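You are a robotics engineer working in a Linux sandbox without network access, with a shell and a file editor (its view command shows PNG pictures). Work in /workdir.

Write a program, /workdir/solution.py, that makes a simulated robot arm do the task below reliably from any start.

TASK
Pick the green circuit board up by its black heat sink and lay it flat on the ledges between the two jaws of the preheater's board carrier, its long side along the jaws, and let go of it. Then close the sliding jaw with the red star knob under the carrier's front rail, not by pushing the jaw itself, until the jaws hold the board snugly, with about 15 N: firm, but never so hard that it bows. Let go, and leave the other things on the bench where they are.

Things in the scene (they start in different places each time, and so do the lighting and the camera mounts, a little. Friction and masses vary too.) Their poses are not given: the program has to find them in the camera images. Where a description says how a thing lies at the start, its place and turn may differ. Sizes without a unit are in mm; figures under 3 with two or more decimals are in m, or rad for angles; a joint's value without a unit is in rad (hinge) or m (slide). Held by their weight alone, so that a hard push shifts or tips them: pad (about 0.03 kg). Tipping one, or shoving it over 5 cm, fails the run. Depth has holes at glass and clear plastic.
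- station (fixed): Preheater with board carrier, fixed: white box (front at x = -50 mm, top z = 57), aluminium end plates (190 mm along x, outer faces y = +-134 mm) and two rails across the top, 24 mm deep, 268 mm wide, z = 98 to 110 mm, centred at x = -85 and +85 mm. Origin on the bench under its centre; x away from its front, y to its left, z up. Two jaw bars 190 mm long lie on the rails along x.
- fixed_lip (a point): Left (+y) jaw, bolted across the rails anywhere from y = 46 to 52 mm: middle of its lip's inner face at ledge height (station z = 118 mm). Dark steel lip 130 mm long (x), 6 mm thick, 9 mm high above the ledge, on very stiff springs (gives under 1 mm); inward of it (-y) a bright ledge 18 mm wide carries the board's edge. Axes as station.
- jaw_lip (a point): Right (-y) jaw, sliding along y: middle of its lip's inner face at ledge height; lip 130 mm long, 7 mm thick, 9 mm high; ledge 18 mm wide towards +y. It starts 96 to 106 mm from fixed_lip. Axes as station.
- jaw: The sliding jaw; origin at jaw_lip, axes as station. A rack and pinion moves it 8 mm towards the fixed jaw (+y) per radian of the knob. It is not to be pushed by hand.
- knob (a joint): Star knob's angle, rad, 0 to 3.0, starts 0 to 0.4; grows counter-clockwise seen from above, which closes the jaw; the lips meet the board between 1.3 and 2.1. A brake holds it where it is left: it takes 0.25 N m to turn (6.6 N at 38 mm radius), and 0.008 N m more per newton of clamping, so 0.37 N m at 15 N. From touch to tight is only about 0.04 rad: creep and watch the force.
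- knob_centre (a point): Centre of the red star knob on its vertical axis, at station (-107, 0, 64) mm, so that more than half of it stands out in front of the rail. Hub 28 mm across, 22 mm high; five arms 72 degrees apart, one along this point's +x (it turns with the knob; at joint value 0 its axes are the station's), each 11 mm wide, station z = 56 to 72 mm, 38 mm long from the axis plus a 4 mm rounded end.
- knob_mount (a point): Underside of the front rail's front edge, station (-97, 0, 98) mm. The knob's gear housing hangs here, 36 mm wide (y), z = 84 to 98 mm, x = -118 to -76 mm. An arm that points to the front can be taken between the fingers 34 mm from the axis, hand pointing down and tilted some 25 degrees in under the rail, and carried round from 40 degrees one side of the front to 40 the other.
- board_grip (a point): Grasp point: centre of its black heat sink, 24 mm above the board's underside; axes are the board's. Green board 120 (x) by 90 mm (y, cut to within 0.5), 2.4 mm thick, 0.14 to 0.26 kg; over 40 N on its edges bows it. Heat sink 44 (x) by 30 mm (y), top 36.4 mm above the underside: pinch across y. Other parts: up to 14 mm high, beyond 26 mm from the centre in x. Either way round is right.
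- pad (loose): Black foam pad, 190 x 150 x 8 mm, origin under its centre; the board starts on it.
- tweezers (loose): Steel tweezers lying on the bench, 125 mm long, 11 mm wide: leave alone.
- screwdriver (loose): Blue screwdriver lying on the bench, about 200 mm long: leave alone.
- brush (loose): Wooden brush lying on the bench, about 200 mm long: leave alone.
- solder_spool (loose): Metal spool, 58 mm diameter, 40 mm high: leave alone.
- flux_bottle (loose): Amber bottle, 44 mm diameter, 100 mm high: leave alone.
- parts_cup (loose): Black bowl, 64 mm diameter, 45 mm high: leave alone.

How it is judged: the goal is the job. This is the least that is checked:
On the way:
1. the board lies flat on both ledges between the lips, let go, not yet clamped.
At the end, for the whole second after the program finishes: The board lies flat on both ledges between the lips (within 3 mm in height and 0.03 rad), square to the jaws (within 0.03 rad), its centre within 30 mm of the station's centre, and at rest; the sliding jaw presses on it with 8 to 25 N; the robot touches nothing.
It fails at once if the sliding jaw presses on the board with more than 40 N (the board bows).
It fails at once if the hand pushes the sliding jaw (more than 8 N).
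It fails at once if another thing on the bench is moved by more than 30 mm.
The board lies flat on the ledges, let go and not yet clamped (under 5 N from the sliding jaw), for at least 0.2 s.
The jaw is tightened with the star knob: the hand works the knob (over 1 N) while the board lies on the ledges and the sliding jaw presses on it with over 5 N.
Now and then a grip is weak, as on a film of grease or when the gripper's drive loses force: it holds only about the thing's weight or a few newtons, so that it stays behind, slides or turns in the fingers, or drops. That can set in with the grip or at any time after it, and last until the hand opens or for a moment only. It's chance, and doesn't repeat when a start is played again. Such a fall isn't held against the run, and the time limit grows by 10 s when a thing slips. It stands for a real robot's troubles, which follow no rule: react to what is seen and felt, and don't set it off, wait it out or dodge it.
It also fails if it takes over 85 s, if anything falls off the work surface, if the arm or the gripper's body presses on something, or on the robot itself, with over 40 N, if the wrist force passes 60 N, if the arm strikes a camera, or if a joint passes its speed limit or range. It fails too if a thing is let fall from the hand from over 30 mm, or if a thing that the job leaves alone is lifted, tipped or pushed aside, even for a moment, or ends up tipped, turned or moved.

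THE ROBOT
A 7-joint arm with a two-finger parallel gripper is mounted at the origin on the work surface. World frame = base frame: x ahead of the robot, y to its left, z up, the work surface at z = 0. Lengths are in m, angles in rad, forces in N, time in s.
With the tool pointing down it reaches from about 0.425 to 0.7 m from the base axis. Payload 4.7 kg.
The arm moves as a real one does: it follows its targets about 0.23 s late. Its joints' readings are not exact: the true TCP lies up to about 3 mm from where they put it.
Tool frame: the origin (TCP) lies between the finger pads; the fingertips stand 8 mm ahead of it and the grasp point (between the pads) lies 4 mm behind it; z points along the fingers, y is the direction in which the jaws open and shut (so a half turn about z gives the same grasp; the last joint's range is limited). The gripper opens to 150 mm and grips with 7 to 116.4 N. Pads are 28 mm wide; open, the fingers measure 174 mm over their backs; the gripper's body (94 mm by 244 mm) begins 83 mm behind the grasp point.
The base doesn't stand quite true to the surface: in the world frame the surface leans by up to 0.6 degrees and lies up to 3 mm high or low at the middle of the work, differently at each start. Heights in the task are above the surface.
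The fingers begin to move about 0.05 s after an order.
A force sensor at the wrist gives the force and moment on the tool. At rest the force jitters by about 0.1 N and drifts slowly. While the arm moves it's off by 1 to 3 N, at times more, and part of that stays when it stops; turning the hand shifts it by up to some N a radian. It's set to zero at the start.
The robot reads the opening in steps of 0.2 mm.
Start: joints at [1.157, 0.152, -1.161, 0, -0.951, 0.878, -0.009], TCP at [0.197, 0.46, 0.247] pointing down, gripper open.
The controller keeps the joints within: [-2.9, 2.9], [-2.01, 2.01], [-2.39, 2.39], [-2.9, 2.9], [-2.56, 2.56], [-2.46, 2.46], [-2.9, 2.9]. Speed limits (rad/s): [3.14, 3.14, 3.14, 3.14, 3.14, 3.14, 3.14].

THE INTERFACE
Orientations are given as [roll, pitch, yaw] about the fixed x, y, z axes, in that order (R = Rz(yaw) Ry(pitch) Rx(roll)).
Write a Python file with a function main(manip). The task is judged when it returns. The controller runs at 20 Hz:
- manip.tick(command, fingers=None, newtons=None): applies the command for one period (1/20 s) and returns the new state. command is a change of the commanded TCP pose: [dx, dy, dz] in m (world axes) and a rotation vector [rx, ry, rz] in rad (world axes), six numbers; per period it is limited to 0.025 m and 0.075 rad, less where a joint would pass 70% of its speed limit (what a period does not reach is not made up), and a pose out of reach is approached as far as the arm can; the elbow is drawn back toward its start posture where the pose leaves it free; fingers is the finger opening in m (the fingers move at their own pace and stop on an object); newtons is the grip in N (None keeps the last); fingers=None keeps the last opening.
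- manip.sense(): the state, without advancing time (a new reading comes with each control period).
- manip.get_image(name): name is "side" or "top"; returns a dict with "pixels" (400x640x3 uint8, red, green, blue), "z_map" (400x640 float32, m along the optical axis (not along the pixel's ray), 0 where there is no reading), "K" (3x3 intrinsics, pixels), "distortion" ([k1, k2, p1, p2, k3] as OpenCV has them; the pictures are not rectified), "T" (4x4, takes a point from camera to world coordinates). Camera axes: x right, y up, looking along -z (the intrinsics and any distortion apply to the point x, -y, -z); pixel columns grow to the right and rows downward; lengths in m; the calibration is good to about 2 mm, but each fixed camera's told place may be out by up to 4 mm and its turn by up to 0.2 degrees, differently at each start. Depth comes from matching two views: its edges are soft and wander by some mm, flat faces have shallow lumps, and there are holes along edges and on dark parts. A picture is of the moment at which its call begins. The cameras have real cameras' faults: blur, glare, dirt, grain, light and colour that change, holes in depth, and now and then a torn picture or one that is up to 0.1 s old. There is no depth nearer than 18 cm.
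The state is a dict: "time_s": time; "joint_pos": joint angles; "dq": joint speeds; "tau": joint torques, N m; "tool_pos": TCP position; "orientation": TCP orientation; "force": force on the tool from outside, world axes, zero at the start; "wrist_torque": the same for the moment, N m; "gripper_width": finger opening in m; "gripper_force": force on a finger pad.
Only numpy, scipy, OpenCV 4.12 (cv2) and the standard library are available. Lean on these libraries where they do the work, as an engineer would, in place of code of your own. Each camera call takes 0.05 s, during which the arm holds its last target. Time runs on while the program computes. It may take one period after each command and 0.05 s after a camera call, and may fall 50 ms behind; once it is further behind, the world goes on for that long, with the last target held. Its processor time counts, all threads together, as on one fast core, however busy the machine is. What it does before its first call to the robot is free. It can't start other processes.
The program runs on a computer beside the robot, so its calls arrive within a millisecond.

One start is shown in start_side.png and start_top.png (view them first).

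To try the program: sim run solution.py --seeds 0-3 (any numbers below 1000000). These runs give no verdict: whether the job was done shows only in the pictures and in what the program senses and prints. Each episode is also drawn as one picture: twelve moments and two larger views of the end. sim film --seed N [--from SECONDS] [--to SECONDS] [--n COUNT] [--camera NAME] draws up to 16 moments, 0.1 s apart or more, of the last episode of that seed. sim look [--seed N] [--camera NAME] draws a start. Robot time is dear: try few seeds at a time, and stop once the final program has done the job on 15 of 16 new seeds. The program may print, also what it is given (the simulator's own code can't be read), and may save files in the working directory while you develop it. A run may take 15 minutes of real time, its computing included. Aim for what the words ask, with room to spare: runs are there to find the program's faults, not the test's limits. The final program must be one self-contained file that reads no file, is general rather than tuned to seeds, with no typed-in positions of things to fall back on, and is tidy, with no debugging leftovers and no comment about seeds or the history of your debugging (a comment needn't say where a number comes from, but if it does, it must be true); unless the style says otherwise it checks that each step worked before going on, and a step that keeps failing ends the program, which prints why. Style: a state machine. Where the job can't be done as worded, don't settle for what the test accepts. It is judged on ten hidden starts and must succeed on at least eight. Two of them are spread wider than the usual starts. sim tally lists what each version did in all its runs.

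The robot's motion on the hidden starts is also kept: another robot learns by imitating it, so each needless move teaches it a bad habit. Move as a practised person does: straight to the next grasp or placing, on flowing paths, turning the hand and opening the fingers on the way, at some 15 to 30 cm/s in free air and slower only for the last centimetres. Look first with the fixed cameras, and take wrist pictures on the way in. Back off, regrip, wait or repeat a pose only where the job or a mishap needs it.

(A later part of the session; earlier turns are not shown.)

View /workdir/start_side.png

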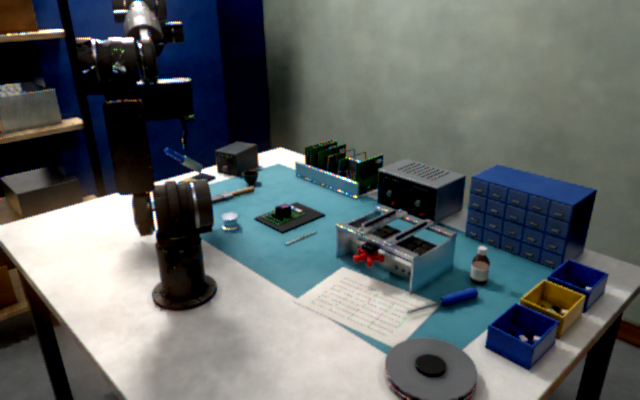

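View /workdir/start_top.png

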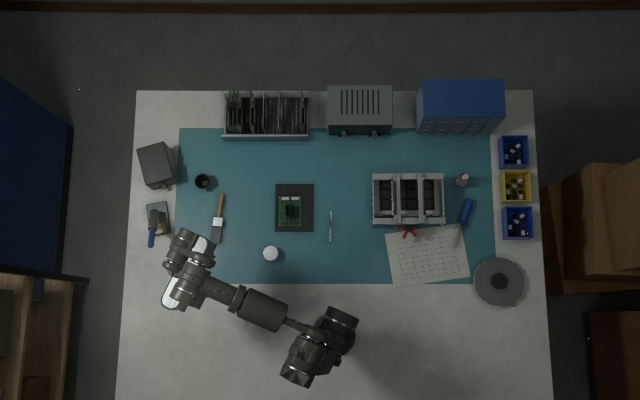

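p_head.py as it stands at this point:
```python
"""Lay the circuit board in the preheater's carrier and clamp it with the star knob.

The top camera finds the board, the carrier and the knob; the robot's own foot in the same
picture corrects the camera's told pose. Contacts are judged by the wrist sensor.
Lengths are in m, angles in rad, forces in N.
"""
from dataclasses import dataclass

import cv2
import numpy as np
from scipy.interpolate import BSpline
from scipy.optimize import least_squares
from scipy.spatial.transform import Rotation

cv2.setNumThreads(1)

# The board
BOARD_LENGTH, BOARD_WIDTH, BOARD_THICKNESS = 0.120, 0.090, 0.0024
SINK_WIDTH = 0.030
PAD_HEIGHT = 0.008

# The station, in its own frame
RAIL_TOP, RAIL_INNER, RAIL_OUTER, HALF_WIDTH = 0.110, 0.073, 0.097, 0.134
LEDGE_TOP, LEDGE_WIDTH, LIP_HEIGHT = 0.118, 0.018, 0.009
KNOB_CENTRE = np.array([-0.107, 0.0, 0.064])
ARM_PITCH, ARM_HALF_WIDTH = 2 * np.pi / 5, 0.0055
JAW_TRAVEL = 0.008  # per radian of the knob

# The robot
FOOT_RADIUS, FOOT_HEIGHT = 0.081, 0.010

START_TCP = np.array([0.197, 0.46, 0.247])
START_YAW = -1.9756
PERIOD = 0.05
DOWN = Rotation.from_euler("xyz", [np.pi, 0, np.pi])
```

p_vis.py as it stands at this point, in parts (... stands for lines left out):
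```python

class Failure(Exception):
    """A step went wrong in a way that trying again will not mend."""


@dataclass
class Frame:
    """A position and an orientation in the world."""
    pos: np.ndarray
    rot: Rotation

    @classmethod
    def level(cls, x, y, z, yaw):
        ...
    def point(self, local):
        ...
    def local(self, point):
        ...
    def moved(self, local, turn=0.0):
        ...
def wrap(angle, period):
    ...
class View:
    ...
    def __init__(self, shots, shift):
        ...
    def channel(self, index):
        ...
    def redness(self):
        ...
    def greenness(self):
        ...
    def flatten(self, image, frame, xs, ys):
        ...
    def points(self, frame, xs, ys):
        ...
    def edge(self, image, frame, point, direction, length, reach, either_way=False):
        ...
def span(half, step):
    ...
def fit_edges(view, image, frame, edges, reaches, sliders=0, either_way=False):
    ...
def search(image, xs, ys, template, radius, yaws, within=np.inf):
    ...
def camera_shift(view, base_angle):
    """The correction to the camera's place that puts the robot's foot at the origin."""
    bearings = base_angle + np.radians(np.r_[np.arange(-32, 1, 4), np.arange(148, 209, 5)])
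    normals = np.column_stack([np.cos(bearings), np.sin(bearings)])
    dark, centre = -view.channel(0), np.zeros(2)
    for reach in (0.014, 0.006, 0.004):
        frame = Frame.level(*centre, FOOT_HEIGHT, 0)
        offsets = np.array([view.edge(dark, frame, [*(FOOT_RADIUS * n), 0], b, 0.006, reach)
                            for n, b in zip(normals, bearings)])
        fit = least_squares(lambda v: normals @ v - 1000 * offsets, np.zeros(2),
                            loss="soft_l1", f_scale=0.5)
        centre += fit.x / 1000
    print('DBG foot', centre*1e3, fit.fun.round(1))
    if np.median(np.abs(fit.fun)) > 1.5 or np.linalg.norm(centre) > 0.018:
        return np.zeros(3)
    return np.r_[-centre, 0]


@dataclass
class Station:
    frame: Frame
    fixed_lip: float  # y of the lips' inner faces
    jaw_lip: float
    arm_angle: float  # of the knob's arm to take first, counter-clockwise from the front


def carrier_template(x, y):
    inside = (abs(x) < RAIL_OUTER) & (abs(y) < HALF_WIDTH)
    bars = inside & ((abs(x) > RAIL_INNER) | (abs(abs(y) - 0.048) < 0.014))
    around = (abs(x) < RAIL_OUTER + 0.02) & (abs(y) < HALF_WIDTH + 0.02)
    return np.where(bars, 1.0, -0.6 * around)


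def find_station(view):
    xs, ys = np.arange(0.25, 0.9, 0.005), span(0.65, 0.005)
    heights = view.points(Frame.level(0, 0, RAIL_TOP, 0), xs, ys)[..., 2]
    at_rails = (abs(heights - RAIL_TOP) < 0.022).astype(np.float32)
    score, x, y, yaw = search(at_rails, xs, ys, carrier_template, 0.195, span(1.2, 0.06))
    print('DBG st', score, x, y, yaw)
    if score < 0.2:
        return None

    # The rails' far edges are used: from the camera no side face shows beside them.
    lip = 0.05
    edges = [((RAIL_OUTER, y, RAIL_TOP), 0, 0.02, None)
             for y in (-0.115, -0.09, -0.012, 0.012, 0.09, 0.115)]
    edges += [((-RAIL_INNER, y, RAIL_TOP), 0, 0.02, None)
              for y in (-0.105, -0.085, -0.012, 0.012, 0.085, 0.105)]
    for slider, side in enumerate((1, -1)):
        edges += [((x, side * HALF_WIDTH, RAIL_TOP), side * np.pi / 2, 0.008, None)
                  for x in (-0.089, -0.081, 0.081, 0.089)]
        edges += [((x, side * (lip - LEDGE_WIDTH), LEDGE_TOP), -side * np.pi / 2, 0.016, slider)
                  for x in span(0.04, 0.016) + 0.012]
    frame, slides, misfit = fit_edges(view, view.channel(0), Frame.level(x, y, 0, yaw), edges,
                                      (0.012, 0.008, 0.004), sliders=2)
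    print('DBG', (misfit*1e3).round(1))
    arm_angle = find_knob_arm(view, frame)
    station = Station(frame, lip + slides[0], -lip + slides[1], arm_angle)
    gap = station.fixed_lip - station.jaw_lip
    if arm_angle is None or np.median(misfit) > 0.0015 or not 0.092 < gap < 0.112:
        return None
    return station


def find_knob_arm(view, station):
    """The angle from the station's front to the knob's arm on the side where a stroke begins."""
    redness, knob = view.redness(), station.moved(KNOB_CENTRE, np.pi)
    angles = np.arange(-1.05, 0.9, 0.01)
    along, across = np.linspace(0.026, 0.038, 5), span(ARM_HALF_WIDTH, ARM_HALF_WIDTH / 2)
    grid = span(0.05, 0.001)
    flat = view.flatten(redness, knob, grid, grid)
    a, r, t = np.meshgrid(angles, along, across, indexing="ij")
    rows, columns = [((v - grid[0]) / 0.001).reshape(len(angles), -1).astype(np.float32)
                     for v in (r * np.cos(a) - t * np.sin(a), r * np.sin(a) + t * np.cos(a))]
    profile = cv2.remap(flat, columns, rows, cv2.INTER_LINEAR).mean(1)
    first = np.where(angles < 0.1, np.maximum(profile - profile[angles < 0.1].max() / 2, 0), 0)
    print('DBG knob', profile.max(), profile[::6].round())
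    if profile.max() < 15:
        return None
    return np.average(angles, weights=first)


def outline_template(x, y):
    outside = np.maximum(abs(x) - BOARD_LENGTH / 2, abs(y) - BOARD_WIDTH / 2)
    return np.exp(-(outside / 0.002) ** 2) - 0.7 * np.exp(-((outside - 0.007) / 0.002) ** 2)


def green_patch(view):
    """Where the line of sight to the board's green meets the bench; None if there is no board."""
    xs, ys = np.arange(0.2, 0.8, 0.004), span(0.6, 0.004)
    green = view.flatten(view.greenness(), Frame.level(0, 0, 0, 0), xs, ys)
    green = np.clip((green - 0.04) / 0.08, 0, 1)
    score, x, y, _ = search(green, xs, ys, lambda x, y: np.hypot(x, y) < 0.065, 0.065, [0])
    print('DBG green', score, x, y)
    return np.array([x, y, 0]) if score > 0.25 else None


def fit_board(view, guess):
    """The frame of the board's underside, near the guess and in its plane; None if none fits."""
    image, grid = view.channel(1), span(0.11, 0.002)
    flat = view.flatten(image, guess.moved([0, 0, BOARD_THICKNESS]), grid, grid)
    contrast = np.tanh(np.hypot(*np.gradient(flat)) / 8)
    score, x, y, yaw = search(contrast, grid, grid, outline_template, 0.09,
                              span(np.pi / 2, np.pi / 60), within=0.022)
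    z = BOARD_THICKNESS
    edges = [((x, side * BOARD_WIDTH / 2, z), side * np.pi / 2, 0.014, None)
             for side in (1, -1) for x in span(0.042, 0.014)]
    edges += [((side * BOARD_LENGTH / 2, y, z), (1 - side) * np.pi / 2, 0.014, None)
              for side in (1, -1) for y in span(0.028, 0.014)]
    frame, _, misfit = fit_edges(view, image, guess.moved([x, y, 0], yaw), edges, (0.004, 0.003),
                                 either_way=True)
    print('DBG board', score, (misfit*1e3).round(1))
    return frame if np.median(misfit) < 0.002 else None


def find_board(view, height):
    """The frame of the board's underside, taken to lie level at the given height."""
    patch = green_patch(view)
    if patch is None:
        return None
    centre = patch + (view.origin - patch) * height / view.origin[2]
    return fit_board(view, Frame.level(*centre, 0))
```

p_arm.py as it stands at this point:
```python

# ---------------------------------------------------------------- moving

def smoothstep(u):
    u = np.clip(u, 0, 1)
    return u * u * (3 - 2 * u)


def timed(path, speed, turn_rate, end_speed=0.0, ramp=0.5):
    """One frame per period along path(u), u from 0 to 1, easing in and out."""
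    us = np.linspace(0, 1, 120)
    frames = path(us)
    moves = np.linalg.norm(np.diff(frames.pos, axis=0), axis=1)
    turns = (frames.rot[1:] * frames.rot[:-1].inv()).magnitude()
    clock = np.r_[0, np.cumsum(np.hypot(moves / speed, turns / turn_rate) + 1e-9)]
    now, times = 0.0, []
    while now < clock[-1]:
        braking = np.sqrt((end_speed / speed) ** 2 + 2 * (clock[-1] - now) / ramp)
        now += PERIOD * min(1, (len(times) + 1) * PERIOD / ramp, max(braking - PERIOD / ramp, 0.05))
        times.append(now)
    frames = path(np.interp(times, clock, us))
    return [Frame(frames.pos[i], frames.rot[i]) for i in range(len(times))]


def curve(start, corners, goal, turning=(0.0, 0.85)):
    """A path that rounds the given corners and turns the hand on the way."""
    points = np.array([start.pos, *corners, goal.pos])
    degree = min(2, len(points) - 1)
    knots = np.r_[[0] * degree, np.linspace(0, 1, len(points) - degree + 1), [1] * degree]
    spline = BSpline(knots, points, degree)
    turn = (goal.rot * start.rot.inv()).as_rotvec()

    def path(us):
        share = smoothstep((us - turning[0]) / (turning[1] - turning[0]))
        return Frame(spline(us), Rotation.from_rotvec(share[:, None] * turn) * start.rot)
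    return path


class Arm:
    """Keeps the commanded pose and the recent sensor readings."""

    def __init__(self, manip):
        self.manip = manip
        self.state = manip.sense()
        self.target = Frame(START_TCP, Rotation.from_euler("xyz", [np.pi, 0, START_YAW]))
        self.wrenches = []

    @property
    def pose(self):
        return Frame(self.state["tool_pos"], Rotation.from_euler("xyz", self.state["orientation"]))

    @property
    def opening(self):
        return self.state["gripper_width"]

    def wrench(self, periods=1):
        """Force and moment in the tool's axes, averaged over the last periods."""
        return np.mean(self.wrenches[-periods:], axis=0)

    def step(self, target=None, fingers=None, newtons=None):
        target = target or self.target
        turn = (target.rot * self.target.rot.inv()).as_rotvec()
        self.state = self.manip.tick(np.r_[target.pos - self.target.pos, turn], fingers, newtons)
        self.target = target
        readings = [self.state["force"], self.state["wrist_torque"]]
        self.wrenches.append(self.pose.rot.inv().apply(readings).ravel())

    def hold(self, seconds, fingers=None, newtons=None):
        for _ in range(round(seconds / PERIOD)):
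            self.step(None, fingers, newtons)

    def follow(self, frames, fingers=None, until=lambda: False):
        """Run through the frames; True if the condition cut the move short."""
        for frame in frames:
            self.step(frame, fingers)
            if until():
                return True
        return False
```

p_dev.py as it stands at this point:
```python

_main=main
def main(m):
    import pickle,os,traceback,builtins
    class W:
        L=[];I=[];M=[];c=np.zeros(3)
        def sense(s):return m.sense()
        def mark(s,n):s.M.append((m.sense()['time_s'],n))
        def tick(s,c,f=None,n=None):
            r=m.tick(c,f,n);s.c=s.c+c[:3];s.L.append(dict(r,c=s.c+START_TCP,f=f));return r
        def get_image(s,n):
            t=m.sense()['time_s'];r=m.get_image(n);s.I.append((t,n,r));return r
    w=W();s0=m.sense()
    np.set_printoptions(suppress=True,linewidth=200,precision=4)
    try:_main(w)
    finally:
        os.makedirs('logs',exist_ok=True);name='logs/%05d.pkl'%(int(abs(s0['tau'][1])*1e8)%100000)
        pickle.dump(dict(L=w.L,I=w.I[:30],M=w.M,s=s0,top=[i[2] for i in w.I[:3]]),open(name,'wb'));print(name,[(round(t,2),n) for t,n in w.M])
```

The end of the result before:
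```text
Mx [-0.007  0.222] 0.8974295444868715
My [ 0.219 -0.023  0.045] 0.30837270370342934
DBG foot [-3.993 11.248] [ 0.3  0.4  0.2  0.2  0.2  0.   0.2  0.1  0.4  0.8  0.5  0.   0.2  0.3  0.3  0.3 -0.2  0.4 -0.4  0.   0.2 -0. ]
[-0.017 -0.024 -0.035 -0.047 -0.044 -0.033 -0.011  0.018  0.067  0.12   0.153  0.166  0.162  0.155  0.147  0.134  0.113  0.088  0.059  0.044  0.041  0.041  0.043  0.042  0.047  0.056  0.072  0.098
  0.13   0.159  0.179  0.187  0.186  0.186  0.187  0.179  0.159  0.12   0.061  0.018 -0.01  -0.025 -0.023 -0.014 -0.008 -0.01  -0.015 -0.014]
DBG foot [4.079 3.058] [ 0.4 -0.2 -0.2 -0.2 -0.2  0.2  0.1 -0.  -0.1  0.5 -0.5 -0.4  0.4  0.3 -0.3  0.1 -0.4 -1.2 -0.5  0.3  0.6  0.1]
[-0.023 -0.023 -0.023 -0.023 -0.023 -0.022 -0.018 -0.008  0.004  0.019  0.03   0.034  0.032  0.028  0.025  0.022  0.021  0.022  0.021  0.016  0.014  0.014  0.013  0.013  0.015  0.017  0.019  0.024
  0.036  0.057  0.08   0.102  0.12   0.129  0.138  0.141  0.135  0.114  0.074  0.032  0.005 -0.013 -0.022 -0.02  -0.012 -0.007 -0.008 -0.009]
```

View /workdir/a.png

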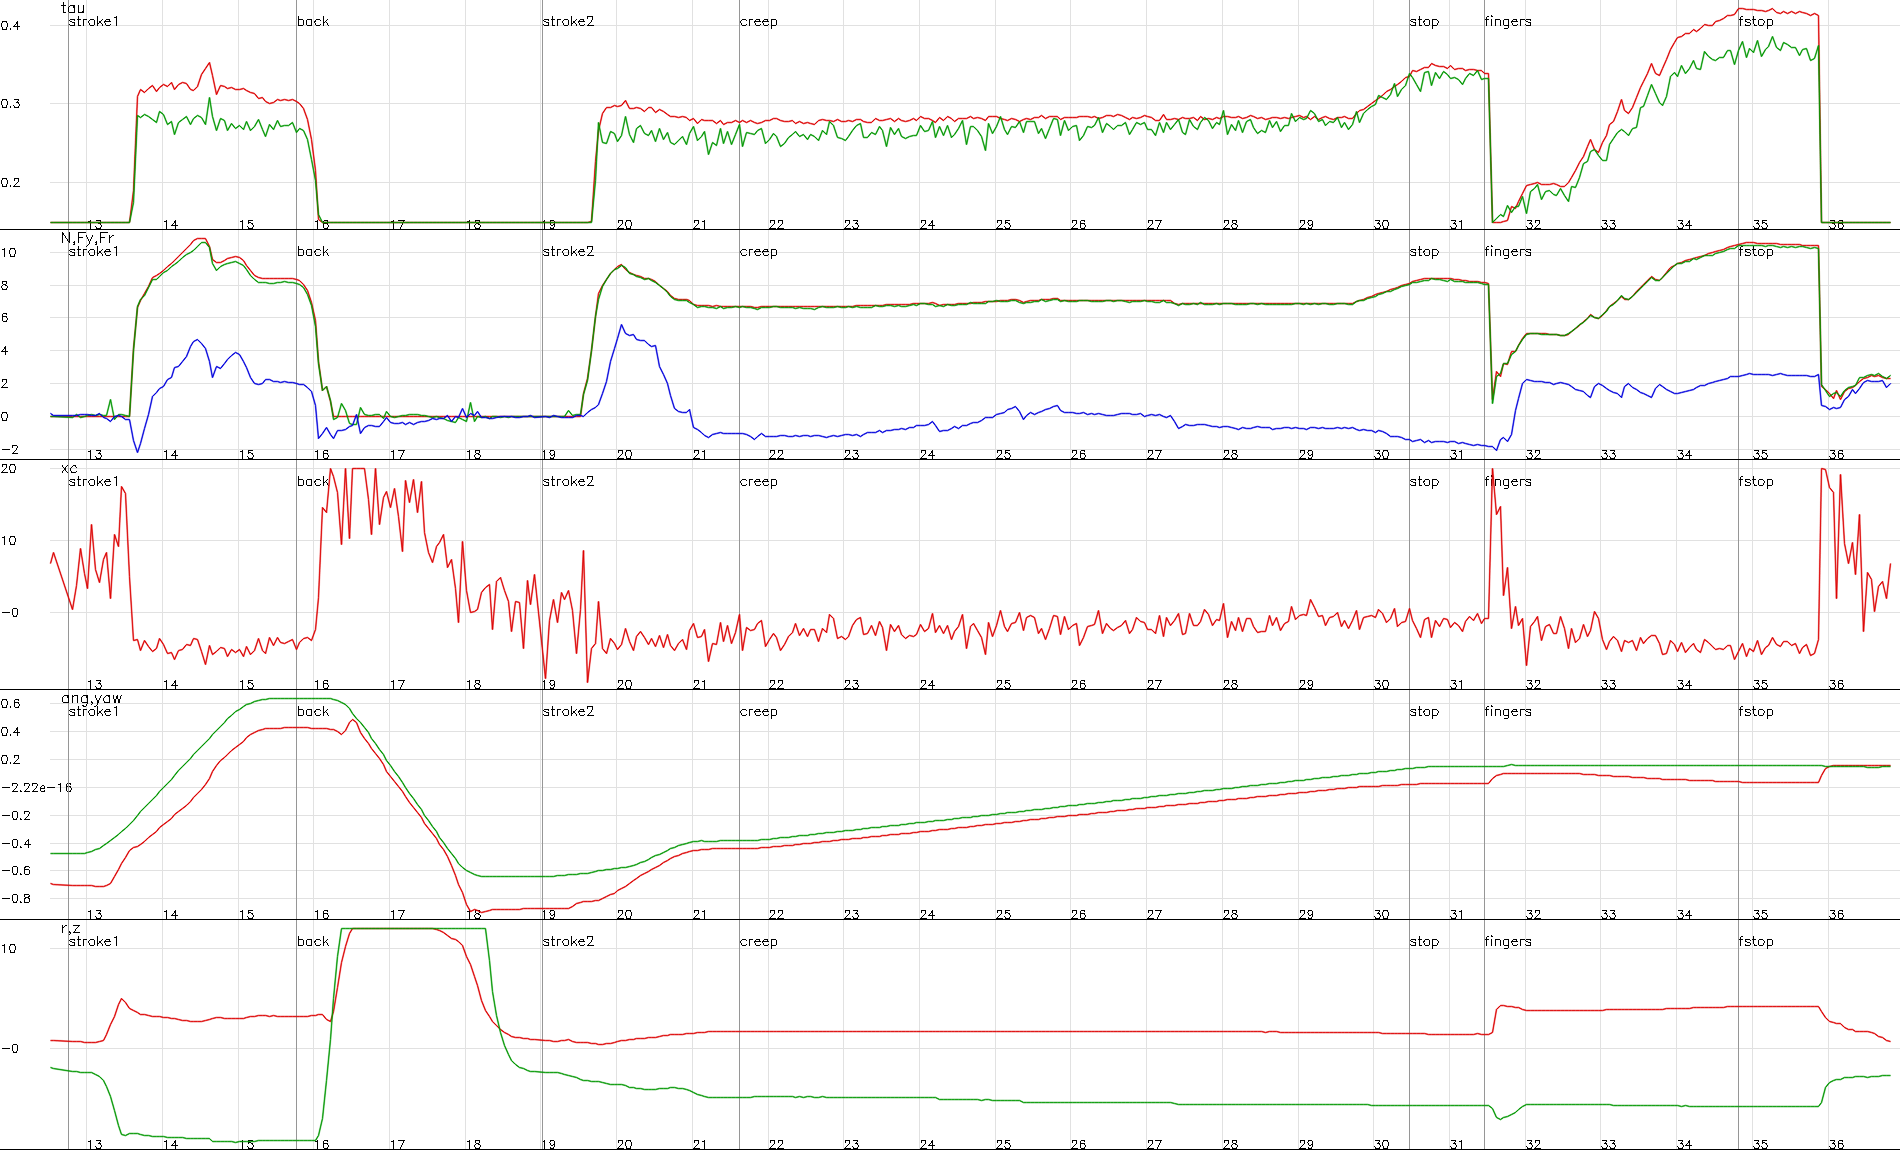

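```bash
cd /workdir; cat > p_head.py <<'E'
"""Lay the circuit board in the preheater's carrier and clamp it with the star knob.

The top camera finds the board, the carrier and the knob; the robot's own foot in the same
picture corrects the camera's told place. The board is lowered until it is felt to touch. The
knob is then carried round, one arm at a time, until its torque has risen by what 15 N of
clamping takes. Lengths are in m, angles in rad, forces in N.
"""
from collections import Counter
from dataclasses import dataclass

import cv2
import numpy as np
from scipy.interpolate import BSpline
from scipy.optimize import least_squares
from scipy.spatial.transform import Rotation

cv2.setNumThreads(1)

# The board
BOARD_LENGTH, BOARD_WIDTH, BOARD_THICKNESS = 0.120, 0.090, 0.0024
SINK_WIDTH = 0.030
PAD_HEIGHT = 0.008

# The station, in its own frame
RAIL_TOP, RAIL_INNER, RAIL_OUTER, HALF_WIDTH = 0.110, 0.073, 0.097, 0.134
LEDGE_TOP, LEDGE_WIDTH, LIP_HEIGHT = 0.118, 0.018, 0.009
KNOB_CENTRE = np.array([-0.107, 0.0, 0.064])
ARM_PITCH, ARM_LENGTH, ARM_HALF_WIDTH = 2 * np.pi / 5, 0.038, 0.0055
JAW_TRAVEL = 0.008  # m per rad of the knob, and so also N m per N of clamping
BRAKE_TORQUE = 0.25

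# The robot
START_TCP, START_YAW = np.array([0.197, 0.46, 0.247]), -1.9756
FOOT_RADIUS, FOOT_HEIGHT = 0.081, 0.010
SENSOR_TO_TCP = 0.235
BODY_TO_TCP = 0.087
PERIOD, LAG = 0.05, 0.23
UP = np.array([0.0, 0.0, 1.0])
DOWN = Rotation.from_euler("xyz", [np.pi, 0, np.pi])

# Handling the board
GRIP_HEIGHT = 0.022  # of the TCP above the board's underside
SINK_OPENING = 0.060
GRIP, LIGHT_GRIP = 45.0, 8.0
HOVER = 0.032  # above the seat, where feeling for it begins
TOUCH, BUMP = 2.5, 9.0
EARLY = 0.005  # a touch this far above the seat is not the board lying flat on the ledges

# Working the knob; angles are counter-clockwise from the station's front
CLAMP = 15.0
KNOB_TILT = 0.3
ARM_OPENING, PUSH_OPENING = 0.032, 0.020
KNOB_CLEAR = 0.038  # drawn back this far, the fingers pass over the arms
STROKE_END = 0.62
WIND_RATE, CREEP_RATE, TIGHTEN_RATE = 0.55, 0.13, 0.07
CREEP_LEAD = 0.12  # creeping begins this far before the lips are expected to meet the board

E
python3 - <<'E'
s=open('p_vis.py').read()
a=s.index('def green_patch');b=s.index('def fit_board');c=s.index('def find_board')
s=s[:a]+'''def patch_template(x, y):
    return np.select([np.hypot(x, y) < 0.055, np.hypot(x, y) > 0.095], [1.0, 0.0], -0.3)


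def green_patches(view, count=3):
    """Where the lines of sight to the greenest board-sized patches meet the bench."""
    xs, ys = np.arange(0.2, 0.79, 0.005), span(0.6, 0.005)
    green = view.flatten(view.greenness(), Frame.level(0, 0, 0, 0), xs, ys)
    green = np.clip(green - max(np.median(green), 0), 0, 0.06)
    for _ in range(count):
        score, x, y, _ = search(green, xs, ys, patch_template, 0.095, [0])
        print('DBG green', score, x, y)
        if score < 0.003:
            return
        yield np.array([x, y, 0])
        green[np.hypot(xs[:, None] - x, ys - y) < 0.08] = 0


def board_edges():
    z = BOARD_THICKNESS
    sides = [((x, side * BOARD_WIDTH / 2, z), side * np.pi / 2, 0.014, None)
             for side in (1, -1) for x in span(0.042, 0.014)]
    ends = [((side * BOARD_LENGTH / 2, y, z), (1 - side) * np.pi / 2, 0.014, None)
            for side in (1, -1) for y in span(0.028, 0.014)]
    return sides + ends


def fit_outline(view, image, guess, sharpness, either_way):
    """The frame of the board's underside, near the guess and in its plane, and how well it fits."""
    grid = span(0.11, 0.002)
    flat = view.flatten(image, guess.moved([0, 0, BOARD_THICKNESS]), grid, grid)
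    contrast = np.tanh(np.hypot(*np.gradient(flat)) / sharpness)
    score, x, y, yaw = search(contrast, grid, grid, outline_template, 0.09,
                              span(np.pi / 2, np.pi / 60), within=0.025)
    frame, _, misfit = fit_edges(view, image, guess.moved([x, y, 0], yaw), board_edges(),
                                 (0.004, 0.003), either_way=either_way)
    print('DBG board', score, (misfit*1e3).round(1))
    return frame, score > 0.2 and np.median(misfit) < 0.002


def find_board(view, bench):
    """The frame of the board's underside, on the pad, the bench or the carrier; None if unseen."""
    for patch in green_patches(view):
        grid = span(0.04, 0.004)
        seen = view.points(Frame.level(*patch, 0), grid, grid)[..., 2]
        on_carrier = np.nanmedian(seen) > RAIL_TOP - 0.02
        height = bench(patch) + (LEDGE_TOP + LIP_HEIGHT / 2 if on_carrier else PAD_HEIGHT)
        guess = Frame.level(*(patch + (view.origin - patch) * height / view.origin[2]), 0)
        if on_carrier:
            # The carrier's bright bars would outdo the board's outline in a brightness image.
            board, fits = fit_outline(view, view.greenness(), guess, 0.015, either_way=False)
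        else:
            board, fits = fit_outline(view, view.channel(1), guess, 8, either_way=True)
        if fits:
            return board
    return None


def board_is_seated(view, station):
    """Whether the board's green lies between the lips, along them."""
    green = view.greenness()
    board, _, misfit = fit_edges(view, green, station.seat, board_edges(), (0.010, 0.005))
    x, y, _ = station.seat.local(board.pos)
    yaw = (board.rot * station.seat.rot.inv()).magnitude()
    bands = view.flatten(green, board, span(0.04, 0.004), span(0.06, 0.03)).mean(0)
    contrast = min(bands[1] - bands[0], bands[3] - bands[4])
    print('DBG seated', round(x*1e3,1), round(y*1e3,1), 'play', round(station.play*500,1), round(yaw,3), contrast, np.median(misfit))
    return (contrast > 0.008 and np.median(misfit) < 0.004 and abs(x) < 0.02
            and abs(y) < station.play / 2 + 0.002 and yaw < 0.12)

'''
s=s.replace('''    arm_angle: float  # of the knob's arm to take first, counter-clockwise from the front
''','''    arm_angle: float  # of the knob's arm to take first, counter-clockwise from the front

    @property
    def play(self):
        return self.fixed_lip - self.jaw_lip - BOARD_WIDTH

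    @property
    def seat(self):
        """Where the board's underside belongs."""
        return self.frame.moved([0, (self.fixed_lip + self.jaw_lip) / 2, LEDGE_TOP])

    @property
    def knob(self):
        """The knob's centre, with x towards the station's front."""
        return self.frame.moved(KNOB_CENTRE, np.pi)
''')
s=s.replace("def find_station(view):","def find_station(view, bench):").replace("    frame, slides, misfit = fit_edges(view, view.channel(0), Frame.level(x, y, 0, yaw), edges,\n                                      (0.012, 0.008, 0.004), sliders=2)","    guess = Frame.level(x, y, bench([x, y]), yaw)\n    frame, slides, misfit = fit_edges(view, view.channel(0), guess, edges, (0.012, 0.008, 0.004),\n                                      sliders=2)")
s=s.replace('''@dataclass
class Station''','''def fit_bench(view):
    """The bench's height as a function of place: its lean is measured, its level is taken as 0."""
    points = view.points(Frame.level(0.5, 0, 0, 0), span(0.26, 0.013), span(0.56, 0.014))
    points = points[abs(points[..., 2]) < 0.025]
    middle = np.array([0.55, 0.0])
    rows = np.column_stack([points[:, :2] - middle, np.ones(len(points))])
    plane = least_squares(lambda v: rows @ v - points[:, 2], np.zeros(3), lambda v: rows,
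                          loss="soft_l1", f_scale=0.004).x
    print('DBG bench', plane*1e3)
    lean = np.clip(plane[:2], -0.0105, 0.0105)
    return lambda place: lean @ (place[:2] - middle)


@dataclass
class Station''')
s=s.replace("profile.max() < 15","profile.max() < 5")
open('p_vis.py','w').write(s)
E
cat > p_arm.py <<'E'

# ---------------------------------------------------------------- moving

def smoothstep(u):
    u = np.clip(u, 0, 1)
    return u * u * (3 - 2 * u)


def spline(points):
    """A curve, u from 0 to 1, from the first point to the last, rounding those between."""
    degree = min(2, len(points) - 1)
    knots = np.r_[[0] * degree, np.linspace(0, 1, len(points) - degree + 1), [1] * degree]
    return BSpline(knots, np.array(points), degree)


def route(start, corners, goal, turning=(0.0, 1.0)):
    """A path that rounds the corners and turns the hand over the given part of the way."""
    curve = spline([start.pos, *corners, goal.pos])
    turn = (goal.rot * start.rot.inv()).as_rotvec()

    def path(us):
        share = smoothstep((us - turning[0]) / (turning[1] - turning[0]))
        return Frame(curve(us), Rotation.from_rotvec(share[:, None] * turn) * start.rot)
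    return path


def timed(path, speed=0.28, end_speed=0.0, turn_rate=0.85, acceleration=0.6, braking=0.3):
    """One frame per period along a path, easing in and out and slowing for its bends."""
    us = np.linspace(0, 1, 150)
    frames = path(us)
    moves = np.diff(frames.pos, axis=0)
    turns = (frames.rot[1:] * frames.rot[:-1].inv()).as_rotvec()
    steps = np.hstack([moves, 0.12 * turns])  # a turn counts as the move of a point 12 cm out
    lengths = np.linalg.norm(steps, axis=1) + 1e-9
    bends = np.linalg.norm(np.diff(steps / lengths[:, None], axis=0), axis=1) / lengths[1:]
    least_times = np.maximum(np.linalg.norm(moves, axis=1) / speed,
                             np.linalg.norm(turns, axis=1) / turn_rate) + 1e-9
    speeds = np.minimum((lengths / least_times)[1:], np.sqrt(acceleration / (bends + 1e-6)))
    speeds = np.r_[0, speeds, end_speed]
    for i, length in enumerate(lengths):
        speeds[i + 1] = min(speeds[i + 1], np.sqrt(speeds[i] ** 2 + 2 * acceleration * length))
    for i, length in reversed(list(enumerate(lengths))):
        speeds[i] = min(speeds[i], np.sqrt(speeds[i + 1] ** 2 + 2 * braking * length))
    times = np.r_[0, np.cumsum(2 * lengths / (speeds[1:] + speeds[:-1]))]
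    count = int(np.ceil(times[-1] / PERIOD))
    frames = path(np.interp(np.arange(1, count + 1) * times[-1] / count, times, us))
    return [Frame(frames.pos[i], frames.rot[i]) for i in range(count)]


def hand_at_knob(knob, angle, back=0.0, ahead=0.0):
    """The hand astride an arm's tip, drawn back along its fingers or moved ahead of the arm."""
    angle, back, ahead = np.broadcast_arrays(angle, back, ahead)
    rot = knob.rot * Rotation.from_rotvec(angle[..., None] * UP)
    local = np.stack([ARM_LENGTH + back * np.sin(KNOB_TILT), ahead, back * np.cos(KNOB_TILT)], -1)
    return Frame(knob.pos + rot.apply(local), rot * Rotation.from_euler("xy", [np.pi, KNOB_TILT]))


class Robot:
    """The arm, with its commanded pose and its past wrist readings."""

    def __init__(self, manip):
        self.manip = manip
        self.state = manip.sense()
        self.target = Frame(START_TCP, Rotation.from_euler("xyz", [np.pi, 0, START_YAW]))
        self.wrenches = [np.zeros(6)]

    @property
    def pose(self):
        return Frame(self.state["tool_pos"], Rotation.from_euler("xyz", self.state["orientation"]))

    @property
    def opening(self):
        return self.state["gripper_width"]

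    def wrench(self, periods=1):
        """Force and moment in the tool's axes, averaged over the last periods."""
        return np.mean(self.wrenches[-periods:], axis=0)

    def earlier_wrench(self):
        """The reading of a moment ago, against which a new contact stands out."""
        return np.median(self.wrenches[-11:-3] or self.wrenches, axis=0)

    def bumped(self):
        return np.linalg.norm((self.wrench(2) - self.earlier_wrench())[:3]) > BUMP

    def step(self, target=None, fingers=None, newtons=None):
        target = target or self.target
        turn = (target.rot * self.target.rot.inv()).as_rotvec()
        self.state = self.manip.tick(np.r_[target.pos - self.target.pos, turn], fingers, newtons)
        self.target = target
        readings = [self.state["force"], self.state["wrist_torque"]]
        self.wrenches.append(self.pose.rot.inv().apply(readings).ravel())

    def hold(self, seconds, fingers=None, newtons=None):
        for _ in range(round(seconds / PERIOD)):
            self.step(None, fingers, newtons)

    def follow(self, frames, fingers=None, until=lambda: False):
        """Run through the frames; True if the condition cut the move short."""
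        for frame in frames:
            self.step(frame, fingers)
            if until():
                return True
        return False

    def halt(self):
        """Take back the part of the command that the lagging arm has not yet carried out."""
        self.follow(timed(route(self.target, [], self.pose), 0.4, 0.4, acceleration=20))

    def arrive(self, frames, fingers=None):
        """Run through the frames and wait for the arm; False if it ran into something."""
        goal = frames[-1]
        for _ in range(3):
            if self.follow(frames, fingers, self.bumped):
                self.halt()
                return False
            if self.follow([goal] * 16, until=lambda: self.is_at(goal) or self.bumped()):
                return not self.bumped()
            # The controller drops what a period cannot reach, so make up for it.
            self.target = self.pose
            frames = timed(route(self.target, [], goal), 0.05)
        raise Failure(f"the hand does not reach {goal.pos.round(3)}")

    def is_at(self, frame):
        return (np.linalg.norm(self.pose.pos - frame.pos) < 0.002
                and (self.pose.rot * frame.rot.inv()).magnitude() < 0.02)

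E
cat > p_job.py <<'E'

# ---------------------------------------------------------------- the job

class Job:
    """The state machine. Each state is a method that returns the next state, or None when done."""

    VISITS = {"survey": 3, "take_arm": 6, "turn": 6, "next_arm": 6}
    USUAL_VISITS = 4

    def __init__(self, manip):
        self.manip, self.robot = manip, Robot(manip)
        self.camera_shift = np.zeros(3)
        self.bench = self.station = self.board = None
        self.seat = None  # the hand's pose with the board on the ledges
        self.arm_angle = None  # of the knob's arm in use
        self.meet_angle = None  # of that arm, when the lips are expected to meet the board
        self.hand_angle = None
        self.free_torques = []  # felt while creeping
        self.clamp = None
        self.trouble = ""

    def run(self):
        state, visits = self.survey, Counter()
        while state:
            name = state.__name__
            visits[name] += 1
            if visits[name] > self.VISITS.get(name, self.USUAL_VISITS):
                raise Failure(f"'{name}' was tried too often; last trouble: {self.trouble}")
            self.manip.mark(name)  # DBG
            state = state()

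    def retry(self, trouble, state):
        print(f"{self.robot.state['time_s']:.1f} s: {trouble}")
        self.trouble = trouble
        return state

    def look(self):
        return View([self.manip.get_image("top") for _ in range(3)], self.camera_shift)

    # ------------------------------------------------------------ the board

    def survey(self):
        view = self.look()
        correction = camera_shift(view, self.robot.state["joint_pos"][0])
        self.camera_shift = self.camera_shift + correction
        view.origin = view.origin + correction
        self.bench = fit_bench(view)
        self.station = find_station(view, self.bench)
        if self.station is None:
            return self.retry("the station is not recognised", self.survey)
        self.board = find_board(view, self.bench)
        if self.board is None:
            return self.retry("the board is not recognised", self.survey)
        self.arm_angle = self.station.arm_angle
        self.meet_angle = self.arm_angle + self.station.play / JAW_TRAVEL
        print('DBG', self.station.frame.pos, self.station.frame.rot.as_rotvec()[2], 'play', self.station.play, 'a0', self.arm_angle, 'y0', self.station.jaw_lip*1e3-8*(self.arm_angle+.628), 'board', self.board.pos, self.board.rot.as_rotvec()[2])
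        return self.pick

    def pick(self):
        robot, station = self.robot, self.station
        turn = (self.board.rot * station.frame.rot.inv()).as_rotvec()[2]
        grasp = Frame(self.board.point(GRIP_HEIGHT * UP),
                      station.frame.rot * Rotation.from_rotvec(wrap(turn, np.pi) * UP) * DOWN)
        if self.beside_station(grasp.pos):
            # Grip high enough for the gripper's body to clear the rails.
            grasp.pos[2] = max(grasp.pos[2], station.frame.pos[2] + RAIL_TOP + 0.009 - BODY_TO_TCP)
        above = np.r_[grasp.pos[:2], max(0.19, grasp.pos[2] + 0.07)]
        swing = (robot.target.pos + above) / 2
        radius = (np.hypot(*robot.target.pos[:2]) + np.hypot(*above[:2])) / 2
        swing[:2] *= radius / np.hypot(*swing[:2])
        path = route(robot.target, [swing, above, grasp.pos + 0.045 * UP], grasp, (0, 0.65))
        if not robot.arrive(timed(path), SINK_OPENING):
            return self.retry("the hand met something on its way to the heat sink", self.find_again)

        robot.hold(0.35, 0.0, GRIP)
        if not self.holding():
            return self.retry("the fingers did not close on the heat sink", self.find_again)
        grip_height = robot.pose.pos[2] - self.board.pos[2]
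        self.seat = Frame(station.seat.point(grip_height * UP), station.seat.rot * DOWN)
        return self.carry

    def beside_station(self, place):
        x, y, _ = self.station.frame.local(place)
        return abs(x) < RAIL_OUTER + 0.13 and abs(y) < HALF_WIDTH + 0.13

    def holding(self):
        return abs(self.robot.opening - SINK_WIDTH) < 0.005

    def carry(self):
        robot, seat = self.robot, self.seat
        start, top = robot.target.pos, seat.pos[2] + 0.065
        corners = [np.r_[start[:2], top], np.r_[seat.pos[:2], top]]
        if self.beside_station(start):
            corners.insert(0, np.r_[start[:2], top - 0.03])
        path = route(robot.target, corners, Frame(seat.pos + HOVER * UP, seat.rot), (0.25, 0.75))
        if robot.follow(timed(path, end_speed=0.05), until=lambda: not self.holding()):
            return self.retry("the board slipped out of the fingers", self.find_again)
        return self.set_down

    def lower(self, force=TOUCH, free=None):
        """Lower the board until it presses with the force, or is well past the seat.

        Returns the wrench from before the touch.
        """
        robot, speed = self.robot, 0.05
        while self.holding() and robot.pose.pos[2] > self.seat.pos[2] - 0.007:
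            height = robot.target.pos[2] - self.seat.pos[2]
            speed = np.clip(2.0 * (height - 0.004), 0.014, speed)
            robot.step(Frame(robot.target.pos - speed * PERIOD * UP, self.seat.rot))
            before = robot.earlier_wrench() if free is None else free
            if (before - robot.wrench())[2] > force + 30 * (speed - 0.014):
                robot.step(Frame(np.r_[robot.target.pos[:2], robot.pose.pos[2]], self.seat.rot))
                robot.hold(0.15)
                if (before - robot.wrench(2))[2] > force / 2:
                    return before
                speed = 0.014
        return robot.earlier_wrench()

    def height_over_seat(self):
        return self.robot.pose.pos[2] - self.seat.pos[2]

    def shift_sideways(self, distance, free):
        """Ease the board off what it touches and move it across the jaws until it meets a lip."""
        robot = self.robot
        lifted = robot.target.pos + 0.002 * UP
        goal = Frame(lifted + self.station.frame.rot.apply([0, distance, 0]), self.seat.rot)
        frames = timed(route(robot.target, [lifted, lifted], goal), 0.012) + [goal] * 5
        if robot.follow(frames, until=lambda: (free - robot.wrench())[1] * np.sign(distance) > 4):
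            robot.halt()

    def set_down(self):
        robot = self.robot
        free = self.lower()
        height = self.height_over_seat()
        print('DBG touch', height*1e3, (robot.wrench(2)-free), robot.pose.pos-self.seat.pos)
        if self.holding() and EARLY < height < LIP_HEIGHT + EARLY:
            # This may be a lip's top: try a little further from the side that touches.
            load = robot.wrench(2) - free
            away = 0.004 * np.sign(load[3] + SENSOR_TO_TCP * load[1])
            self.shift_sideways(away, free)
            self.lower(free=free)
            print('DBG probe', away, self.height_over_seat()*1e3)
            if self.height_over_seat() > height - LIP_HEIGHT / 2:
                self.shift_sideways(-self.seat.local(robot.pose.pos)[1], free)
        if self.holding() and self.height_over_seat() > EARLY:
            # The board has slid or turned in the fingers; a light grip lets it settle level.
            robot.step(newtons=LIGHT_GRIP)
            self.lower(2.5 * TOUCH, free)
            print('DBG level', self.height_over_seat()*1e3)
        if not self.holding() and self.height_over_seat() > LIP_HEIGHT:
            return self.retry("the board slipped out of the fingers", self.find_again)
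        robot.hold(0.2, SINK_OPENING, GRIP)
        return self.reach_knob

    def find_again(self):
        """Draw the hand back out of the camera's way and look where the board is."""
        robot = self.robot
        robot.hold(0.2, SINK_OPENING, GRIP)
        here = robot.target.pos
        bearing = np.arctan2(here[1], here[0])
        aside = Frame(np.array([0.36 * np.cos(bearing), 0.36 * np.sin(bearing), 0.24]),
                      Rotation.from_euler("yz", [-0.4, bearing]) * DOWN)
        if np.linalg.norm(here - aside.pos) > 0.01:
            corners = [np.r_[here[:2], max(z, here[2] + 0.01)] for z in (0.19, 0.24)]
            robot.follow(timed(route(robot.target, corners, aside, (0.3, 1))))
            robot.hold(0.2)
        view = self.look()
        if board_is_seated(view, self.station):
            return self.reach_knob
        self.board = find_board(view, self.bench)
        if self.board is None:
            return self.retry("the board is not seen lying face up", self.find_again)
        print('DBG refound', self.board.pos, self.board.rot.as_rotvec())
        return self.pick

    # ------------------------------------------------------------ the knob

    def reach_knob(self):
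        robot, knob = self.robot, self.station.knob
        goal = hand_at_knob(knob, self.arm_angle)
        top = self.station.seat.pos[2] + 0.075
        above = hand_at_knob(knob, self.arm_angle, top - knob.pos[2]).pos
        corners = [above, hand_at_knob(knob, self.arm_angle, 0.04).pos]
        if robot.target.pos[2] < top:
            corners = [np.r_[robot.target.pos[:2], z] for z in (top - 0.015, top)] + corners
        frames = timed(route(robot.target, corners, goal, (0.15, 0.75)), 0.25)
        clear = next(i for i, frame in enumerate(frames) if frame.pos[2] > top - 0.015) + 5
        robot.follow(frames[:clear])
        if not robot.arrive(frames[clear:], ARM_OPENING):
            return self.retry("a finger met the knob", self.take_arm)
        return self.check_board

    def take_arm(self):
        """Come down on the arm once more, with the fingers wider."""
        robot, knob = self.robot, self.station.knob
        above = hand_at_knob(knob, self.arm_angle, KNOB_CLEAR)
        robot.follow(timed(route(robot.target, [], above), 0.1))
        frames = timed(route(above, [], hand_at_knob(knob, self.arm_angle)), 0.06)
        if not robot.arrive(frames, ARM_OPENING + 0.012):
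            return self.retry("a finger met the knob", self.take_arm)
        return self.check_board if self.hand_angle is None else self.turn

    def check_board(self):
        self.robot.hold(0.1)
        if any(board_is_seated(self.look(), self.station) for _ in range(2)):
            return self.turn
        return self.retry("the board does not lie between the lips", self.find_again)

    def feel_knob(self, free):
        """The torque on the knob from the pushing finger, and the angle of the arm it pushes."""
        robot, knob = self.robot, self.station.knob
        hand, pad = robot.pose, robot.opening / 2
        # The wrist's moments give the sideways force with far less drift than its forces do.
        _, _, fz, mx, my, _ = robot.wrench(2) - free
        force = hand.rot.apply([my / SENSOR_TO_TCP, (pad * fz - mx) / SENSOR_TO_TCP, fz])
        lever = (hand.point([0, pad, 0]) - knob.pos) * [1, 1, 0]
        lever *= ARM_LENGTH / np.linalg.norm(lever)
        x, y, _ = knob.local(hand.point([0, pad - ARM_HALF_WIDTH, 0]))
        return np.cross(force, lever)[2], np.arctan2(y, x)

    def free_torque(self):
        """What the knob takes with nothing clamped; the latest readings may hold some clamping."""
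        settled = self.free_torques[:-10]
        felt = np.median(settled) if len(settled) > 5 else BRAKE_TORQUE
        return np.clip(felt, 0.8 * BRAKE_TORQUE, 1.25 * BRAKE_TORQUE)

    def turn(self):
        """Carry the arm round: briskly while the jaw is free, creeping when it is nearly shut."""
        robot, knob = self.robot, self.station.knob
        free = robot.wrench(3)
        self.hand_angle, rate, ahead = self.arm_angle, 0.0, 0.0
        creep_angle = self.meet_angle - CREEP_LEAD
        while True:
            ahead = min(ahead + 0.0008, PUSH_OPENING / 2 - ARM_HALF_WIDTH)
            self.hand_angle += rate * PERIOD
            robot.step(hand_at_knob(knob, self.hand_angle, 0, ahead), PUSH_OPENING)
            torque, angle = self.feel_knob(free)
            pushing = torque > 0.7 * BRAKE_TORQUE
            if pushing:
                self.arm_angle = angle
            clamp = (torque - self.free_torque()) / JAW_TRAVEL
            creeping = rate < 1.5 * CREEP_RATE
            if pushing and creeping and clamp < 5:
                self.free_torques.append(torque)
            self.manip.note(torque, angle, self.hand_angle, clamp, rate)  # DBG

            if creeping and clamp > CLAMP - 1.5:
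                robot.hold(0.25)
                self.clamp = (self.feel_knob(free)[0] - self.free_torque()) / JAW_TRAVEL
                print('DBG tight', self.clamp, 'free', self.free_torque(), len(self.free_torques), 'angle', angle, 'late', angle-.04-self.meet_angle)
                if self.clamp > CLAMP - 3:
                    return self.leave
            elif not creeping and clamp > 10:
                # Stiff sooner than expected: take back the arm's lag and feel the way from here.
                self.hand_angle -= rate * LAG
                rate, creep_angle = 0.0, self.arm_angle
                print('DBG stiff', angle)

            if self.arm_angle > self.meet_angle + 0.6:
                raise Failure("the jaw has passed the board's edge without clamping it")
            if self.hand_angle > self.arm_angle + 0.5:
                return self.retry("the finger lost the knob's arm", self.take_arm)
            coming = self.arm_angle + rate * LAG * pushing
            clamping = creeping and clamp > 2.5
            if coming > STROKE_END + 0.12 * clamping:
                robot.hold(LAG)
                self.arm_angle = self.feel_knob(free)[1]
                return self.next_arm

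            room = max(min(creep_angle, STROKE_END) - coming, 0)
            limit = min(np.sqrt(CREEP_RATE ** 2 + 1.6 * room), WIND_RATE)
            if clamping:
                limit = TIGHTEN_RATE
            elif not pushing:
                limit = min(1.4 * CREEP_RATE + room, 0.3)
            rate = min(rate + 1.5 * PERIOD, limit)

    def off_the_arm(self, waypoints):
        """Frames that unload the pushing finger and go on through (angle, back) waypoints."""
        points = [(self.hand_angle, 0, PUSH_OPENING / 2 - ARM_HALF_WIDTH), (self.arm_angle, 0, 0)]
        curve = spline(points + [(*waypoint, 0) for waypoint in waypoints])
        return timed(lambda us: hand_at_knob(self.station.knob, *curve(us).T), 0.15)

    def next_arm(self):
        old, new = self.arm_angle, self.arm_angle - ARM_PITCH
        frames = self.off_the_arm([(old, KNOB_CLEAR), (old - 0.3, KNOB_CLEAR),
                                   (new + 0.3, KNOB_CLEAR), (new, KNOB_CLEAR), (new, 0)])
        self.arm_angle, self.meet_angle = new, self.meet_angle - ARM_PITCH
        unloading = len(frames) // 2
        self.robot.follow(frames[:unloading], ARM_OPENING)
        if not self.robot.arrive(frames[unloading:]):
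            return self.retry("a finger met the knob", self.take_arm)
        self.robot.hold(0.1)
        return self.turn

    def leave(self):
        self.robot.follow(self.off_the_arm([(self.arm_angle, 0.02), (self.arm_angle, 0.07)]),
                          ARM_OPENING)
        if self.arm_angle < self.meet_angle - 0.45:
            raise Failure("the knob went stiff well before the jaw could have met the board")
        if not any(board_is_seated(self.look(), self.station) for _ in range(2)):
            raise Failure("the board is no longer seen between the lips")
        print(f"Done: the board is clamped with about {self.clamp:.0f} N.")
        return None


def main(manip):
    try:
        Job(manip).run()
    except Failure as failure:
        print(f"Stopped: {failure}")
E
python3 - <<'E'
s=open('p_dev.py').read()
s=s.replace("L=[];","L=[];N=[];").replace("        def tick","        def note(s,*a):s.N.append((s.L[-1]['time_s'],*a))\n        def tick").replace("M=w.M,","M=w.M,N=w.N,side=side,").replace("s0=m.sense()","s0=m.sense();side=m.get_image('side')").replace("w.I[:30]","w.I[:24]")
open('p_dev.py','w').write(s)
E
cat > mk.sh <<'E'
cat p_head.py p_vis.py p_arm.py p_job.py | grep -v DBG > solution.py
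cat p_head.py p_vis.py p_arm.py p_job.py p_dev.py | grep -v "DBG knob\|DBG', (misfit" | sed "s/, fit.fun.round(1))/, np.median(abs(fit.fun)))/; s/score, (misfit\*1e3).round(1))/score, np.median(misfit))/" > dev.py
E
sh mk.sh; sim run dev.py --seeds 0-3
```

```text
seed 0: ran (24.97 s, 0.12 s of it while the program computed)
  peaks (forces smoothed over 0.04 s; joint_speed as a share of its limit): {'wrist_N': 12.62, 'joint_speed': 0.39}
  printed:
    DBG foot [4.1141 3.0227] 0.30213908243347287
    DBG bench [-0.5332  7.2447  7.5473]
    DBG st 0.6640287637710571 0.5700000000000003 0.2650000000000008 -0.17999999999999905
    DBG green 0.04723844677209854 0.5300000000000002 -0.08999999999999952
    DBG board 0.6549717783927917 0.0004133640133933199
    DBG [0.5706 0.2658 0.0019] -0.19582571725310222 play 0.013039685654447464 a0 -0.4505446182685638 y0 -53.84354876274465 board [ 0.5333 -0.0873  0.0074] 0.41873178667241184
    DBG touch -0.7155470879724457 [-0.341   0.9459 -9.9124  0.1863  0.0054 -0.0113] [-0.0001 -0.0004 -0.0007]
    DBG seated 1.4 0.1 play 6.5 0.008 0.049763925 0.0004647580963153668
    DBG tight 15.829852380475351 free 0.2500876097734669 36 angle 0.11814340712244939 late 0.1553643800209974
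    DBG seated 0.9 9.4 play 6.5 0.008 0.050515875 0.0010729598195888164
    DBG seated 1.5 9.0 play 6.5 0.011 0.051531732 0.0009002991373292016
    Stopped: the board is no longer seen between the lips
    logs/63512.pkl [(0.05, 'survey'), (0.33, 'pick'), (4.62, 'carry'), (6.92, 'set_down'), (9.07, 'reach_knob'), (11.78, 'check_board'), (12.03, 'turn'), (14.97, 'next_arm'), (17.88, 'turn'), (22.38, 'leave')]
seed 1: ran (25.14 s, 0.14 s of it while the program computed)
  peaks (forces smoothed over 0.04 s; joint_speed as a share of its limit): {'wrist_N': 20.4, 'joint_speed': 0.41}
  printed:
    DBG foot [-3.9922 11.2434] 0.24025665024206463
    DBG bench [-5.0739  3.4386 -6.6698]
    DBG st 0.6304556727409363 0.6300000000000003 -0.1699999999999996 0.18000000000000127
    DBG green 0.04771652817726135 0.5800000000000003 0.2950000000000008
    DBG board 0.7483580708503723 0.0006931145017753857
    DBG [ 0.6322 -0.1705 -0.001 ] 0.17977740568040107 play 0.012795842310687477 a0 -0.474842661948982 y0 -53.86815294959678 board [0.5865 0.2891 0.0089] -0.3006485604585528
    DBG touch 1.922901470361088 [ 1.0423  0.3222 -7.6187 -0.3802  0.3667 -0.0064] [-0.0001 -0.0006  0.0019]
    DBG seated 3.3 -0.3 play 6.4 0.004 0.19394927 0.0014272542182701188
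    DBG tight 15.149834198120777 free 0.2613070183062236 48 angle 0.03552916485071449 late 0.12752859939967906
    DBG seated 3.3 6.8 play 6.4 0.001 0.18121621 0.0005559351403278642
    Done: the board is clamped with about 15 N.
    logs/12275.pkl [(0.05, 'survey'), (0.34, 'pick'), (4.29, 'carry'), (6.89, 'set_down'), (8.79, 'reach_knob'), (11.44, 'check_board'), (11.69, 'turn'), (15.09, 'next_arm'), (17.99, 'turn'), (22.64, 'leave')]
seed 2: ran (26.13 s, 0.13 s of it while the program computed)
  peaks (forces smoothed over 0.04 s; joint_speed as a share of its limit): {'wrist_N': 13.51, 'joint_speed': 0.38}
  printed:
    DBG foot [8.0043 0.472 ] 0.294910249508271
    DBG bench [7.2851 5.6768 6.7935]
    DBG st 0.7031174898147583 0.5500000000000003 0.2950000000000008 -0.17999999999999905
    DBG green 0.044540829956531525 0.5300000000000002 -0.19499999999999962
    DBG board 0.6149457097053528 0.0006774811264168791
    DBG [0.5527 0.2938 0.0017] -0.16399509760488207 play 0.010668465375973213 a0 -0.3726960108523347 y0 -53.929493365641136 board [ 0.5363 -0.1952  0.0067] -0.08187504354691741
    DBG touch 0.40310674486399023 [ 0.834   0.3839 -7.2543  0.1278 -0.0488  0.0105] [-0.0001 -0.0004  0.0004]
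    DBG seated 0.3 0.7 play 5.3 0.016 0.20054644 0.0019123917360580362
    DBG tight 15.692573201206997 free 0.2585014100654799 61 angle -0.022963929002352078 late 0.23281097128924827
    DBG seated 0.0 7.7 play 5.3 0.008 0.20030127 0.0006705779143087159
    DBG seated 1.4 7.5 play 5.3 0.005 0.20397525 0.00145096918620385
    Stopped: the board is no longer seen between the lips
    logs/30808.pkl [(0.05, 'survey'), (0.33, 'pick'), (5.08, 'carry'), (7.78, 'set_down'), (9.78, 'reach_knob'), (12.48, 'check_board'), (12.73, 'turn'), (15.63, 'next_arm'), (18.53, 'turn'), (23.48, 'leave')]
seed 3: ran (25.38 s, 0.13 s of it while the program computed)
  peaks (forces smoothed over 0.04 s; joint_speed as a share of its limit): {'wrist_N': 16.75, 'joint_speed': 0.41}
  printed:
    DBG foot [ 0.8797 -4.8918] 0.2557218126824986
    DBG bench [10.5011  2.0092  4.28  ]
    DBG st 0.782232403755188 0.5900000000000003 -0.2649999999999997 1.1102230246251565e-15
    DBG green 0.048795219510793686 0.5300000000000002 0.20000000000000073
    DBG board 0.6932006478309631 0.0008614580467053569
    DBG [ 0.5905 -0.2627 -0.0001] 0.036252577378816334 play 0.008330968572965239 a0 -0.36377700232198873 y0 -53.74977483335814 board [0.5347 0.1986 0.0082] -0.4280074620331571
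    DBG touch -0.5744357348964613 [-1.2074  2.1416 -9.9838 -0.446  -0.1299 -0.0116] [ 0.0007  0.0015 -0.0006]
    DBG seated 4.2 2.7 play 4.2 0.009 0.21813911 0.0018470029593355745
    DBG tight 16.306234611515293 free 0.2617340573129321 70 angle -0.20609044524745018 late 0.332952546889801
    DBG seated 3.9 5.5 play 4.2 0.003 0.19533753 0.001604218054717329
    Done: the board is clamped with about 16 N.
    logs/02356.pkl [(0.05, 'survey'), (0.33, 'pick'), (4.38, 'carry'), (7.03, 'set_down'), (9.18, 'reach_knob'), (11.88, 'check_board'), (12.13, 'turn'), (15.38, 'next_arm'), (18.23, 'turn'), (22.88, 'leave')]
seed 0 drawn, picture: /workdir/pics/film_11_0.png
seed 1 drawn, picture: /workdir/pics/film_11_1.png
seed 2 drawn, picture: /workdir/pics/film_11_2.png
seed 3 drawn, picture: /workdir/pics/film_11_3.png
4 run
```

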